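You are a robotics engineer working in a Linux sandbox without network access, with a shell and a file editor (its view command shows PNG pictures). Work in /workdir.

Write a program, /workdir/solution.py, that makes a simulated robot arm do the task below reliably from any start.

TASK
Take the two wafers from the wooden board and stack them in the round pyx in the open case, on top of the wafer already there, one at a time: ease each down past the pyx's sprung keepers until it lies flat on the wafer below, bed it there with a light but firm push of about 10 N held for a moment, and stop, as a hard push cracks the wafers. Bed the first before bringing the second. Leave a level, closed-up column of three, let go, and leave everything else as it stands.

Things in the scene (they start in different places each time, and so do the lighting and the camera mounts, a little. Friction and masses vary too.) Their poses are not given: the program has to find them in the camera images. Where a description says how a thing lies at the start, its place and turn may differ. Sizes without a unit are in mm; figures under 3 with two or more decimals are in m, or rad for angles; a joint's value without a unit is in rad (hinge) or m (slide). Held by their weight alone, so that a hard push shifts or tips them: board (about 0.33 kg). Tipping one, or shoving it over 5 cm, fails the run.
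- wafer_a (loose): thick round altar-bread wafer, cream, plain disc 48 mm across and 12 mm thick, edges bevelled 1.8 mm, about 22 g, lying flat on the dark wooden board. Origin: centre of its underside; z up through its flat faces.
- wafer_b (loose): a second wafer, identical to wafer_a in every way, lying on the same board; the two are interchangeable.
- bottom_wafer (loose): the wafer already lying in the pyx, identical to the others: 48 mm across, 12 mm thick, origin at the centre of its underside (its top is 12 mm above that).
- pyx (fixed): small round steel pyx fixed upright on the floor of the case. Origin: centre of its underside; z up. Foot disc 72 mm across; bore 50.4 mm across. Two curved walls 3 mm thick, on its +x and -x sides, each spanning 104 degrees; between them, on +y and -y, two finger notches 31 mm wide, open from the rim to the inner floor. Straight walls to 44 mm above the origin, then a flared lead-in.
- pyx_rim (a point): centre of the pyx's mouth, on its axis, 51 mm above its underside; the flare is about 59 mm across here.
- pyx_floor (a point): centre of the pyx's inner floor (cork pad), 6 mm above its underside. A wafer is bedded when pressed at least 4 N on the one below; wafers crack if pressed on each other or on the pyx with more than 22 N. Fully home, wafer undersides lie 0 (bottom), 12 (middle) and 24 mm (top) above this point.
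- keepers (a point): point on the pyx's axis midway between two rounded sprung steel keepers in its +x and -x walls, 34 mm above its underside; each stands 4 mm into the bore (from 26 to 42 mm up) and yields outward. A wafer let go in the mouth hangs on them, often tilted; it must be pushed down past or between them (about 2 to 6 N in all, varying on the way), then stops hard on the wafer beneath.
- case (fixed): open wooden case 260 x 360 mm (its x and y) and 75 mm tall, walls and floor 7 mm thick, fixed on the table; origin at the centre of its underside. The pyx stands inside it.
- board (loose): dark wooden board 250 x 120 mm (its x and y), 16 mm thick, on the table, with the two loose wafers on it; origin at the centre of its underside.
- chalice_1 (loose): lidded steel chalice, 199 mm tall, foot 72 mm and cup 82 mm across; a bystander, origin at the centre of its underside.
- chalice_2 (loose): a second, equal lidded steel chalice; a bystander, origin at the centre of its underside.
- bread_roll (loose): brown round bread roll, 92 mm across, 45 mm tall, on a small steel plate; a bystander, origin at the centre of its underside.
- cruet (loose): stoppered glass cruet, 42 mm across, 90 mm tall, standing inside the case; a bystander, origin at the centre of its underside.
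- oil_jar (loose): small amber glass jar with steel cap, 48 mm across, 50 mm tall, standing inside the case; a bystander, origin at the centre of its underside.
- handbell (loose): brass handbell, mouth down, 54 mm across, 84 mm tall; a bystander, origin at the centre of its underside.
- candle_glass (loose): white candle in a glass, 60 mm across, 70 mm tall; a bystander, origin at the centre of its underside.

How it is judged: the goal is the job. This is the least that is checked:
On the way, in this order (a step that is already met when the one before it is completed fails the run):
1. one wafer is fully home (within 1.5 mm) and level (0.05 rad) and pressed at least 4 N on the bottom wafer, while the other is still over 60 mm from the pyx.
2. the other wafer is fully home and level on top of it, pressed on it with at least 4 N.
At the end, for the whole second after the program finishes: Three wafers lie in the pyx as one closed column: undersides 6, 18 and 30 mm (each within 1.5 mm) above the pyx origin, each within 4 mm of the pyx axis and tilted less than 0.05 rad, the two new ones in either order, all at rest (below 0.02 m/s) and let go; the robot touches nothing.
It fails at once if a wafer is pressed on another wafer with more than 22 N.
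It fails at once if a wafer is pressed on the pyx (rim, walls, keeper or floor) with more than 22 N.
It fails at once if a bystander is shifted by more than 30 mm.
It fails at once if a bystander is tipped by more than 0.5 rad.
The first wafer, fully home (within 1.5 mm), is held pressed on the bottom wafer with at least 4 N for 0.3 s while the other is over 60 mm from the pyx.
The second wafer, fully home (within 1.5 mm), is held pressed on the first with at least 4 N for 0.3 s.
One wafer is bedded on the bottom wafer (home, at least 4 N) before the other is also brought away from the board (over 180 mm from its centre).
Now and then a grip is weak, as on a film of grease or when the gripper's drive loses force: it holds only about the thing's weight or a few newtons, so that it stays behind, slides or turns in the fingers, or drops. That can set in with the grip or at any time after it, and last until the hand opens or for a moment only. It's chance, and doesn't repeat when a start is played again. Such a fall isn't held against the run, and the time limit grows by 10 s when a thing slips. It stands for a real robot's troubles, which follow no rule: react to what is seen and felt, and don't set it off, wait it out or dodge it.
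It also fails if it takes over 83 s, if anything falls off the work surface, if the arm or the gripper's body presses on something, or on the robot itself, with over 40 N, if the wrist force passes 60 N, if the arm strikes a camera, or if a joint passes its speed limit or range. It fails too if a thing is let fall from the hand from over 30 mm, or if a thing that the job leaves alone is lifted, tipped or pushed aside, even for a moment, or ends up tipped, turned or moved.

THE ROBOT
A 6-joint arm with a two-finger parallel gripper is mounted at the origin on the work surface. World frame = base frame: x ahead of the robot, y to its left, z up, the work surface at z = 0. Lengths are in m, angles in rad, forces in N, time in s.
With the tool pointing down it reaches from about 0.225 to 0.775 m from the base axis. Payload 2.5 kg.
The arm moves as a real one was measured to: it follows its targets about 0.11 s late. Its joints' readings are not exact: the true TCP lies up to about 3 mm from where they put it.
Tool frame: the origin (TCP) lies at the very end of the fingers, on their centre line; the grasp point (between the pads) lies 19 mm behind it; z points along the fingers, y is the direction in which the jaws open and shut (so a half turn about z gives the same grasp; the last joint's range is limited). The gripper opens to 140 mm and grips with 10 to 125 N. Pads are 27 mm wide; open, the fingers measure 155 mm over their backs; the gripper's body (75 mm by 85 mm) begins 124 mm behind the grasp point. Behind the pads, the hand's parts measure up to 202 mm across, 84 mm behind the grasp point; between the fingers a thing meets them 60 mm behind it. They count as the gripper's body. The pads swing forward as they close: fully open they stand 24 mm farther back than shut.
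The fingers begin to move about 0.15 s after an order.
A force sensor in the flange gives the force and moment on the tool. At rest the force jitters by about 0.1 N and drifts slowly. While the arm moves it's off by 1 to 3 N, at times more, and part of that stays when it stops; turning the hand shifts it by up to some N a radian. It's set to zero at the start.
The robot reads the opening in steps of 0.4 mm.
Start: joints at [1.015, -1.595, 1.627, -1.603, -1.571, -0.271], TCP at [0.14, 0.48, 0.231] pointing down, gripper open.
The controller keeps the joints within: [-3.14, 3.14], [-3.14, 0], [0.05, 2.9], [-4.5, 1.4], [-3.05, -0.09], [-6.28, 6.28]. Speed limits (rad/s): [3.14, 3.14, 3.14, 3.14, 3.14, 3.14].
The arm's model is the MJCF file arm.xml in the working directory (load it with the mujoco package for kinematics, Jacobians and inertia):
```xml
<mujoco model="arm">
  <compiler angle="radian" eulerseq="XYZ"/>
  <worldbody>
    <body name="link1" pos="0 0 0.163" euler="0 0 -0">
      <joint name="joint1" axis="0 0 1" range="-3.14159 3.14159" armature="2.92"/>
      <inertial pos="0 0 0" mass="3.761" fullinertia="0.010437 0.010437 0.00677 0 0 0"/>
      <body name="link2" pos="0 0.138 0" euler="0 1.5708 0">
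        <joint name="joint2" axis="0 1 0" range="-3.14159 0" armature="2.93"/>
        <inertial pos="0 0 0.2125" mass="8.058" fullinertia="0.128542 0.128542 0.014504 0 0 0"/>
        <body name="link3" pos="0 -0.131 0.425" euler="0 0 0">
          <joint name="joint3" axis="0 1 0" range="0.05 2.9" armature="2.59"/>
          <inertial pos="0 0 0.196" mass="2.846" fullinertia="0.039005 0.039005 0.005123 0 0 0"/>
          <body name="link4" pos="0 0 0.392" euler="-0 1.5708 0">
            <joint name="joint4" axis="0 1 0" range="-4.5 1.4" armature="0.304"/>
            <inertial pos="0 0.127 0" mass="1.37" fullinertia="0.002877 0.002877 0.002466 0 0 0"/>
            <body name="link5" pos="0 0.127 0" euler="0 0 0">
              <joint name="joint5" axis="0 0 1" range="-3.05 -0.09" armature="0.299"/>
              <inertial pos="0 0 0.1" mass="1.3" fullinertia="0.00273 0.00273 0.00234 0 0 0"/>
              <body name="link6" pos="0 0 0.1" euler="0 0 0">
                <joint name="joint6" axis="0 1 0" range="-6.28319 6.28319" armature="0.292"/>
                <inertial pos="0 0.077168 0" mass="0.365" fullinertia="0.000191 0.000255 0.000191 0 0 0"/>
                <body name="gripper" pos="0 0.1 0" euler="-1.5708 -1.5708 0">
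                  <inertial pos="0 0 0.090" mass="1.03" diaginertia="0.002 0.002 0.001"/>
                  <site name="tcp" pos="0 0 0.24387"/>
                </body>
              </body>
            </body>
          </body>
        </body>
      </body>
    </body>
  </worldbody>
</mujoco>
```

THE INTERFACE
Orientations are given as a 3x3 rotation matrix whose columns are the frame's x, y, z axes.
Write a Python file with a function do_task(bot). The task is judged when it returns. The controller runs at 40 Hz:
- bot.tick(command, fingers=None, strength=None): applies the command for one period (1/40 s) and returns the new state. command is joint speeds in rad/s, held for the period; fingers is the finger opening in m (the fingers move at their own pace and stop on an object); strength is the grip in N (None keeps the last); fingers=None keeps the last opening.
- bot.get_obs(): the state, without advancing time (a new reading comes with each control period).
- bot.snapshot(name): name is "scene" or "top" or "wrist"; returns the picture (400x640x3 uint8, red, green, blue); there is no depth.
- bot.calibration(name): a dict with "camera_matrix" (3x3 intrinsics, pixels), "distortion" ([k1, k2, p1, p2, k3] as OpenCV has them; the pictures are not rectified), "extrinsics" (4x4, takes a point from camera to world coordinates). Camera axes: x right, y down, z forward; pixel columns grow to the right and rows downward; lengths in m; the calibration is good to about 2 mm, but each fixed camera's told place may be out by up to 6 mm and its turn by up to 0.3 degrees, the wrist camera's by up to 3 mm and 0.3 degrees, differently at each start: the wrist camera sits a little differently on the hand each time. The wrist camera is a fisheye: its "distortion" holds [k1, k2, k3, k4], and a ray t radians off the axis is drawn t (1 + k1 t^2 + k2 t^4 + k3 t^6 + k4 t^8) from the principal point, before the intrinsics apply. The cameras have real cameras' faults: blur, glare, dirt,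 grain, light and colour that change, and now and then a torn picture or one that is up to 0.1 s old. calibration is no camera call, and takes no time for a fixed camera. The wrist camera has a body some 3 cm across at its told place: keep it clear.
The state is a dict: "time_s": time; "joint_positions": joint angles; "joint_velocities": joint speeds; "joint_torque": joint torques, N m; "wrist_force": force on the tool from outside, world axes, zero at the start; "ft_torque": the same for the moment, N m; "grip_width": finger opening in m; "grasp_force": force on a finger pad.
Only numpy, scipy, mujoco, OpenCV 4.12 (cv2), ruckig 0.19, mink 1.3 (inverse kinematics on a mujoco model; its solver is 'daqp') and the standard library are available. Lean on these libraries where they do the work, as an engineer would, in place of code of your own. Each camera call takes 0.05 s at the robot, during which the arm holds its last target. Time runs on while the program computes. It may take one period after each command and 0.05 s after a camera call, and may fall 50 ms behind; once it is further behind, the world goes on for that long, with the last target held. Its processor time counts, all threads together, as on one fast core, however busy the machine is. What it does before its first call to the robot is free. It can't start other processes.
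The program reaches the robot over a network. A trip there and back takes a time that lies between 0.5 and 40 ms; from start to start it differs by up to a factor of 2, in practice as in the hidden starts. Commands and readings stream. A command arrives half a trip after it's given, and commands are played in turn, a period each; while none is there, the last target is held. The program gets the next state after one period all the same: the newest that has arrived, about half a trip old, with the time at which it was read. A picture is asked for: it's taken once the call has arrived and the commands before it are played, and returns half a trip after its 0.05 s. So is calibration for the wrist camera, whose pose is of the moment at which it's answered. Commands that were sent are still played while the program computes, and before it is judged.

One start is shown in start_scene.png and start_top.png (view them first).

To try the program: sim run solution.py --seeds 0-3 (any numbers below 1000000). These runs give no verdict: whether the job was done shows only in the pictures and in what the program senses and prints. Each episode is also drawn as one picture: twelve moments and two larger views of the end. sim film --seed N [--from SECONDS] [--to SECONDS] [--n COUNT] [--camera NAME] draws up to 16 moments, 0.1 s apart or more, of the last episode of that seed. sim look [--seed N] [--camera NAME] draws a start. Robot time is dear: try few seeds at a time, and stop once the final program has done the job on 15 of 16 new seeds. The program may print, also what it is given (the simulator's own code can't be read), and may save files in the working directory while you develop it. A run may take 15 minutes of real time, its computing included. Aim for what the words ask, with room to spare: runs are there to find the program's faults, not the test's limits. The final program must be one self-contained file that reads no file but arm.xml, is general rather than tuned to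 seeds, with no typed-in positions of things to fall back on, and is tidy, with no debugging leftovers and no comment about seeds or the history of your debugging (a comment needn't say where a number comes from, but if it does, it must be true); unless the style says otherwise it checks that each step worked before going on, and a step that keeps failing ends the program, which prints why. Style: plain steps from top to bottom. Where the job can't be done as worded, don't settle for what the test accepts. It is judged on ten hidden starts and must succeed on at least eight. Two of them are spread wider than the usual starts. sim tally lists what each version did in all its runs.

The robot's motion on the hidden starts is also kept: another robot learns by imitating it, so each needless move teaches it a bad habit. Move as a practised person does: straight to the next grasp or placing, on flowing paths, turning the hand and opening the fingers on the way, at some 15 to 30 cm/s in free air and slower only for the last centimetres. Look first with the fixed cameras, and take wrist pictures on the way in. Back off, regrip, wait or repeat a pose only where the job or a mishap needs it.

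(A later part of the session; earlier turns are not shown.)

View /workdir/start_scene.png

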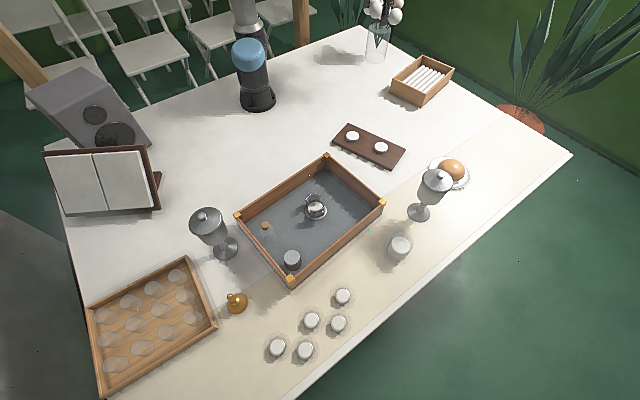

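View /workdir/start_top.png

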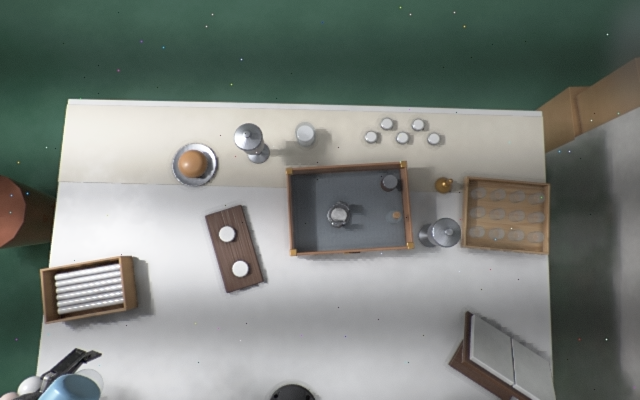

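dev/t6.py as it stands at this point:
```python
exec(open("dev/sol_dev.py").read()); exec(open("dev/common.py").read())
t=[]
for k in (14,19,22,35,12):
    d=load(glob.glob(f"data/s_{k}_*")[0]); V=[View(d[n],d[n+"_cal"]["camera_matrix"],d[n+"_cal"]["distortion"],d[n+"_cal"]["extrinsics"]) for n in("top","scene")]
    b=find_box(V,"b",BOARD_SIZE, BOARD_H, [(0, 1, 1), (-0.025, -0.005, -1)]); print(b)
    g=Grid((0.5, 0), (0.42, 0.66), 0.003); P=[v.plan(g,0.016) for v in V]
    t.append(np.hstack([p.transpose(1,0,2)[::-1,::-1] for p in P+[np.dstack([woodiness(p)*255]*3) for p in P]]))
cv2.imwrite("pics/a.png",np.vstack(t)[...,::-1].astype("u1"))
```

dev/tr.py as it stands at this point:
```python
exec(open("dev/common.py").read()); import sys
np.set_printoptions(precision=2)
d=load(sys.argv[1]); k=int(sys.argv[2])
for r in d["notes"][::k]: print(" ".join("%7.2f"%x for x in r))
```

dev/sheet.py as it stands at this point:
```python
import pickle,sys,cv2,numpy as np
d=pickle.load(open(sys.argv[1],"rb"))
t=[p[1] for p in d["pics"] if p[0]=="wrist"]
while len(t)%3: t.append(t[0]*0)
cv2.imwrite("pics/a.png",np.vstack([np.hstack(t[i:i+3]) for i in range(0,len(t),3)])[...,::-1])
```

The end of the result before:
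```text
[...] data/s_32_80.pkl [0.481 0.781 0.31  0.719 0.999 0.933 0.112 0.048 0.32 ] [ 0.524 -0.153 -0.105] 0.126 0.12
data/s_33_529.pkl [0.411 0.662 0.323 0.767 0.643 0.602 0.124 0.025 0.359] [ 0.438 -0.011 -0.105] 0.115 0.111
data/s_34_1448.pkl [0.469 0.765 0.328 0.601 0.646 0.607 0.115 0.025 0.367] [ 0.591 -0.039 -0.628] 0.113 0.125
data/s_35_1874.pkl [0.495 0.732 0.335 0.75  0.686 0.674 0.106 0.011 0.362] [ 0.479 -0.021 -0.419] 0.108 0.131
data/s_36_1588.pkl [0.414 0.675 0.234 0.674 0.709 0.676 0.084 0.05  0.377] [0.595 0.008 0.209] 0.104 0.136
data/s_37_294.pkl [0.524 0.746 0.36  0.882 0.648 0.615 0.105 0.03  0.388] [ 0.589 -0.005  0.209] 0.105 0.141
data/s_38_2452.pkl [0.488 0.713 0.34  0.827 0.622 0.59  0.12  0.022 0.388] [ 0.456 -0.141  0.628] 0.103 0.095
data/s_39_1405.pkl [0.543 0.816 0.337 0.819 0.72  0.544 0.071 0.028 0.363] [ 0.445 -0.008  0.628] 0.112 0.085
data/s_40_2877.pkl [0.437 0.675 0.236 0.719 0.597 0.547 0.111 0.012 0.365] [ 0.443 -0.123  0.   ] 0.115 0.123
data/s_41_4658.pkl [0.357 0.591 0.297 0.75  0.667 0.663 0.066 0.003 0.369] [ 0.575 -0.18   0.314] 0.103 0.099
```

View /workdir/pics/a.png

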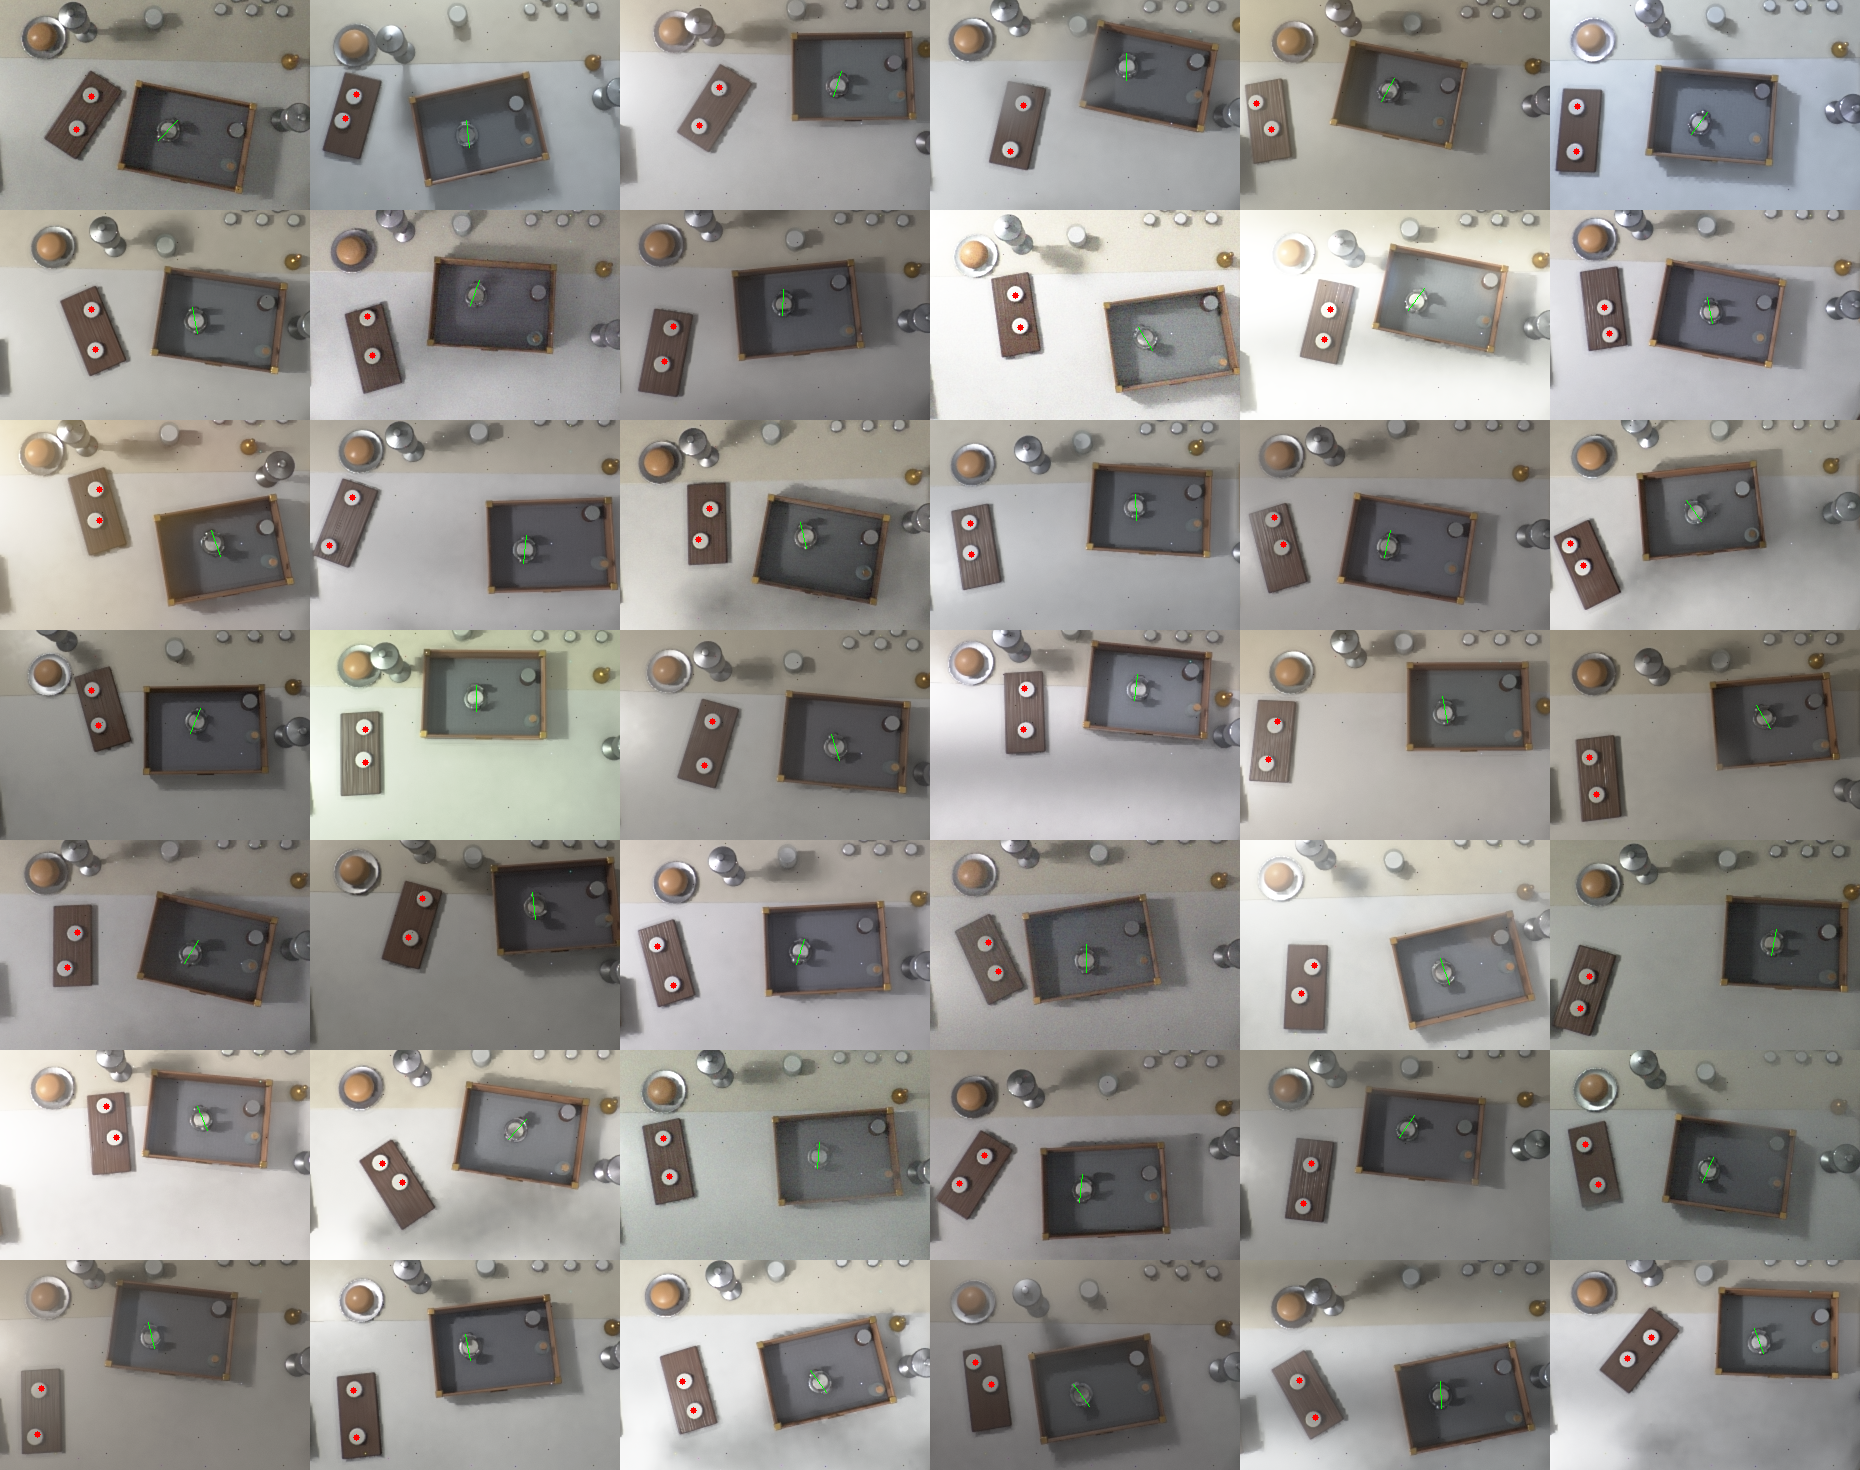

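```bash
cd /workdir; cat > dev/t7.py <<'E'
src=open("dev/sol_dev.py").read().replace("def roundness(plan, step):","def roundness(plan, step, WAFER_R=WAFER_R):")
exec(src); exec(open("dev/common.py").read())
np.set_printoptions(precision=3)
class B:
    def __init__(s,d): s.d=d
    def snapshot(s,n): return s.d[n]
    def calibration(s,n): return s.d[n+"_cal"]
t=[]
for i,f in enumerate(sorted(glob.glob("data/s_*"),key=lambda f:int(f.split("_")[1]))):
    d=load(f); V=[View(d[n],d[n+"_cal"]["camera_matrix"],d[n+"_cal"]["distortion"],d[n+"_cal"]["extrinsics"]) for n in("top","scene")]
    s=survey(B(d)); g=Grid((0.55,0),(0.36,0.6),0.003); P=g.points()
    def sc(z): return sum(cv2.dilate(roundness(v.plan(g,zz),g.step,r),np.ones((5,5)))+roundness(v.plan(g,zz),g.step,r)*.3 for v in V for zz,r in ((z,.041),(0.003,.036)))/5.2
    if i<4: print([(z,round(float(sc(z).max()),2)) for z in (.13,.14,.15,.16,.17,.18)])
    S=sc(.16); out=[]
    for k in range(3):
        p,v=g.peak(S); S[np.linalg.norm(P-p,axis=2)<.08]=0; out.append((p,v))
    print(i,[(p,round(v,2)) for p,v in out],"dist %.3f"%min(np.linalg.norm(w[:2]-p) for w in s.wafers for p,_ in out[:2]))
    im=d["scene"].copy()
    for p,_ in out[:2]:
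        for z,r in ((.16,.041),(0,.036)):
            for q in V[1].project(arc(r,z,0,360,p))[::6]: cv2.circle(im,tuple(q.round().astype(int).tolist()),0,(255,0,0))
    t.append(im[100:310,160:470])
cv2.imwrite("pics/a.png",np.vstack([np.hstack(t[i:i+6]) for i in range(0,len(t),6)])[...,::-1])
E
python dev/t7.py | sed 's/array//g'
```

View /workdir/pics/a.png

```text
[(0.13, 0.48), (0.14, 0.51), (0.15, 0.56), (0.16, 0.65), (0.17, 0.69), (0.18, 0.69)]
0 [(([ 0.49 , -0.411]), 0.65), (([0.76, 0.21]), 0.55), (([0.562, 0.129]), 0.33)] dist 0.206
[(0.13, 0.47), (0.14, 0.51), (0.15, 0.56), (0.16, 0.6), (0.17, 0.58), (0.18, 0.51)]
1 [(([ 0.547, -0.438]), 0.6), (([0.706, 0.189]), 0.55), (([0.484, 0.387]), 0.31)] dist 0.200
[(0.13, 0.46), (0.14, 0.5), (0.15, 0.58), (0.16, 0.64), (0.17, 0.66), (0.18, 0.64)]
2 [(([ 0.403, -0.459]), 0.64), (([0.727, 0.216]), 0.56), (([ 0.568, -0.174]), 0.37)] dist 0.172
[(0.13, 0.45), (0.14, 0.49), (0.15, 0.54), (0.16, 0.59), (0.17, 0.64), (0.18, 0.65)]
3 [(([0.784, 0.192]), 0.59), (([ 0.493, -0.444]), 0.51), (([ 0.847, -0.324]), 0.33)] dist 0.250
4 [(([ 0.532, -0.426]), 0.65), (([0.787, 0.159]), 0.58), (([0.574, 0.024]), 0.34)] dist 0.376
5 [(([ 0.496, -0.42 ]), 0.66), (([0.778, 0.129]), 0.63), (([0.46 , 0.003]), 0.31)] dist 0.352
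6 [(([0.742, 0.144]), 0.63), (([ 0.496, -0.432]), 0.61), (([ 0.502, -0.117]), 0.38)] dist 0.212
7 [(([0.802, 0.186]), 0.63), (([ 0.478, -0.438]), 0.61), (([ 0.592, -0.045]), 0.29)] dist 0.292
8 [(([ 0.523, -0.441]), 0.62), (([0.793, 0.183]), 0.61), (([ 0.556, -0.048]), 0.35)] dist 0.323
9 [(([ 0.367, -0.528]), 0.58), (([0.772, 0.195]), 0.52), (([ 0.703, -0.462]), 0.33)] dist 0.165
10 [(([ 0.484, -0.429]), 0.62), (([0.715, 0.141]), 0.5), (([ 0.568, -0.057]), 0.32)] dist 0.182
11 [(([ 0.538, -0.432]), 0.64), (([0.775, 0.195]), 0.63), (([ 0.511, -0.036]), 0.3)] dist 0.270
12 [(([0.757, 0.201]), 0.5), (([ 0.658, -0.363]), 0.46), (([ 0.454, -0.177]), 0.31)] dist 0.144
13 [(([ 0.388, -0.534]), 0.65), (([0.739, 0.177]), 0.61), (([ 0.436, -0.171]), 0.4)] dist 0.230
14 [(([ 0.523, -0.453]), 0.57), (([0.754, 0.189]), 0.49), (([ 0.484, -0.111]), 0.3)] dist 0.174
15 [(([ 0.436, -0.51 ]), 0.59), (([0.733, 0.126]), 0.57), (([0.439, 0.351]), 0.36)] dist 0.285
16 [(([ 0.49 , -0.423]), 0.69), (([0.736, 0.18 ]), 0.62), (([0.46 , 0.003]), 0.42)] dist 0.261
17 [(([0.802, 0.162]), 0.61), (([ 0.553, -0.429]), 0.58), (([ 0.616, -0.132]), 0.33)] dist 0.411
18 [(([ 0.511, -0.405]), 0.64), (([0.844, 0.288]), 0.6), (([ 0.562, -0.129]), 0.39)] dist 0.192
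19 [(([0.721, 0.219]), 0.48), (([ 0.49 , -0.444]), 0.47), (([ 0.634, -0.021]), 0.33)] dist 0.201
20 [(([0.742, 0.177]), 0.59), (([ 0.433, -0.456]), 0.58), (([ 0.844, -0.321]), 0.28)] dist 0.164
21 [(([0.775, 0.189]), 0.52), (([ 0.52, -0.45]), 0.48), (([ 0.661, -0.18 ]), 0.32)] dist 0.128
22 [(([ 0.418, -0.555]), 0.62), (([0.781, 0.138]), 0.54), (([ 0.589, -0.126]), 0.35)] dist 0.318
23 [(([ 0.358, -0.444]), 0.58), (([0.73 , 0.132]), 0.56), (([ 0.583, -0.204]), 0.3)] dist 0.326
24 [(([ 0.505, -0.429]), 0.57), (([0.766, 0.204]), 0.54), (([ 0.487, -0.12 ]), 0.32)] dist 0.220
25 [(([ 0.43, -0.45]), 0.51), (([0.799, 0.132]), 0.44), (([ 0.625, -0.216]), 0.37)] dist 0.154
26 [(([ 0.46 , -0.408]), 0.6), (([0.757, 0.15 ]), 0.54), (([ 0.514, -0.066]), 0.32)] dist 0.320
27 [(([ 0.466, -0.432]), 0.67), (([0.79 , 0.171]), 0.6), (([ 0.706, -0.435]), 0.33)] dist 0.293
28 [(([0.79 , 0.207]), 0.62), (([ 0.55 , -0.435]), 0.54), (([ 0.424, -0.153]), 0.34)] dist 0.331
29 [(([0.769, 0.192]), 0.6), (([ 0.385, -0.516]), 0.57), (([ 0.844, -0.324]), 0.32)] dist 0.361
30 [(([ 0.475, -0.444]), 0.66), (([0.778, 0.12 ]), 0.57), (([ 0.619, -0.138]), 0.34)] dist 0.120
31 [(([ 0.469, -0.414]), 0.57), (([0.772, 0.156]), 0.54), (([ 0.847, -0.318]), 0.28)] dist 0.295
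32 [(([0.781, 0.15 ]), 0.64), (([ 0.466, -0.459]), 0.6), (([0.712, 0.303]), 0.32)] dist 0.261
33 [(([ 0.556, -0.435]), 0.59), (([0.733, 0.15 ]), 0.55), (([ 0.439, -0.003]), 0.35)] dist 0.236
34 [(([ 0.52 , -0.396]), 0.67), (([0.769, 0.192]), 0.62), (([ 0.685, -0.423]), 0.3)] dist 0.289
35 [(([ 0.502, -0.405]), 0.6), (([0.772, 0.159]), 0.58), (([ 0.478, -0.012]), 0.33)] dist 0.298
36 [(([ 0.499, -0.435]), 0.62), (([0.793, 0.192]), 0.56), (([ 0.652, -0.441]), 0.32)] dist 0.383
37 [(([ 0.553, -0.438]), 0.52), (([0.796, 0.159]), 0.5), (([ 0.637, -0.441]), 0.32)] dist 0.382
38 [(([0.757, 0.141]), 0.52), (([ 0.499, -0.423]), 0.51), (([ 0.457, -0.132]), 0.31)] dist 0.324
39 [(([0.721, 0.138]), 0.55), (([ 0.52 , -0.435]), 0.55), (([0.442, 0.003]), 0.3)] dist 0.255
40 [(([ 0.493, -0.435]), 0.61), (([0.736, 0.213]), 0.6), (([ 0.448, -0.126]), 0.37)] dist 0.260
41 [(([ 0.406, -0.525]), 0.61), (([0.79 , 0.159]), 0.54), (([ 0.568, -0.18 ]), 0.32)] dist 0.200
```

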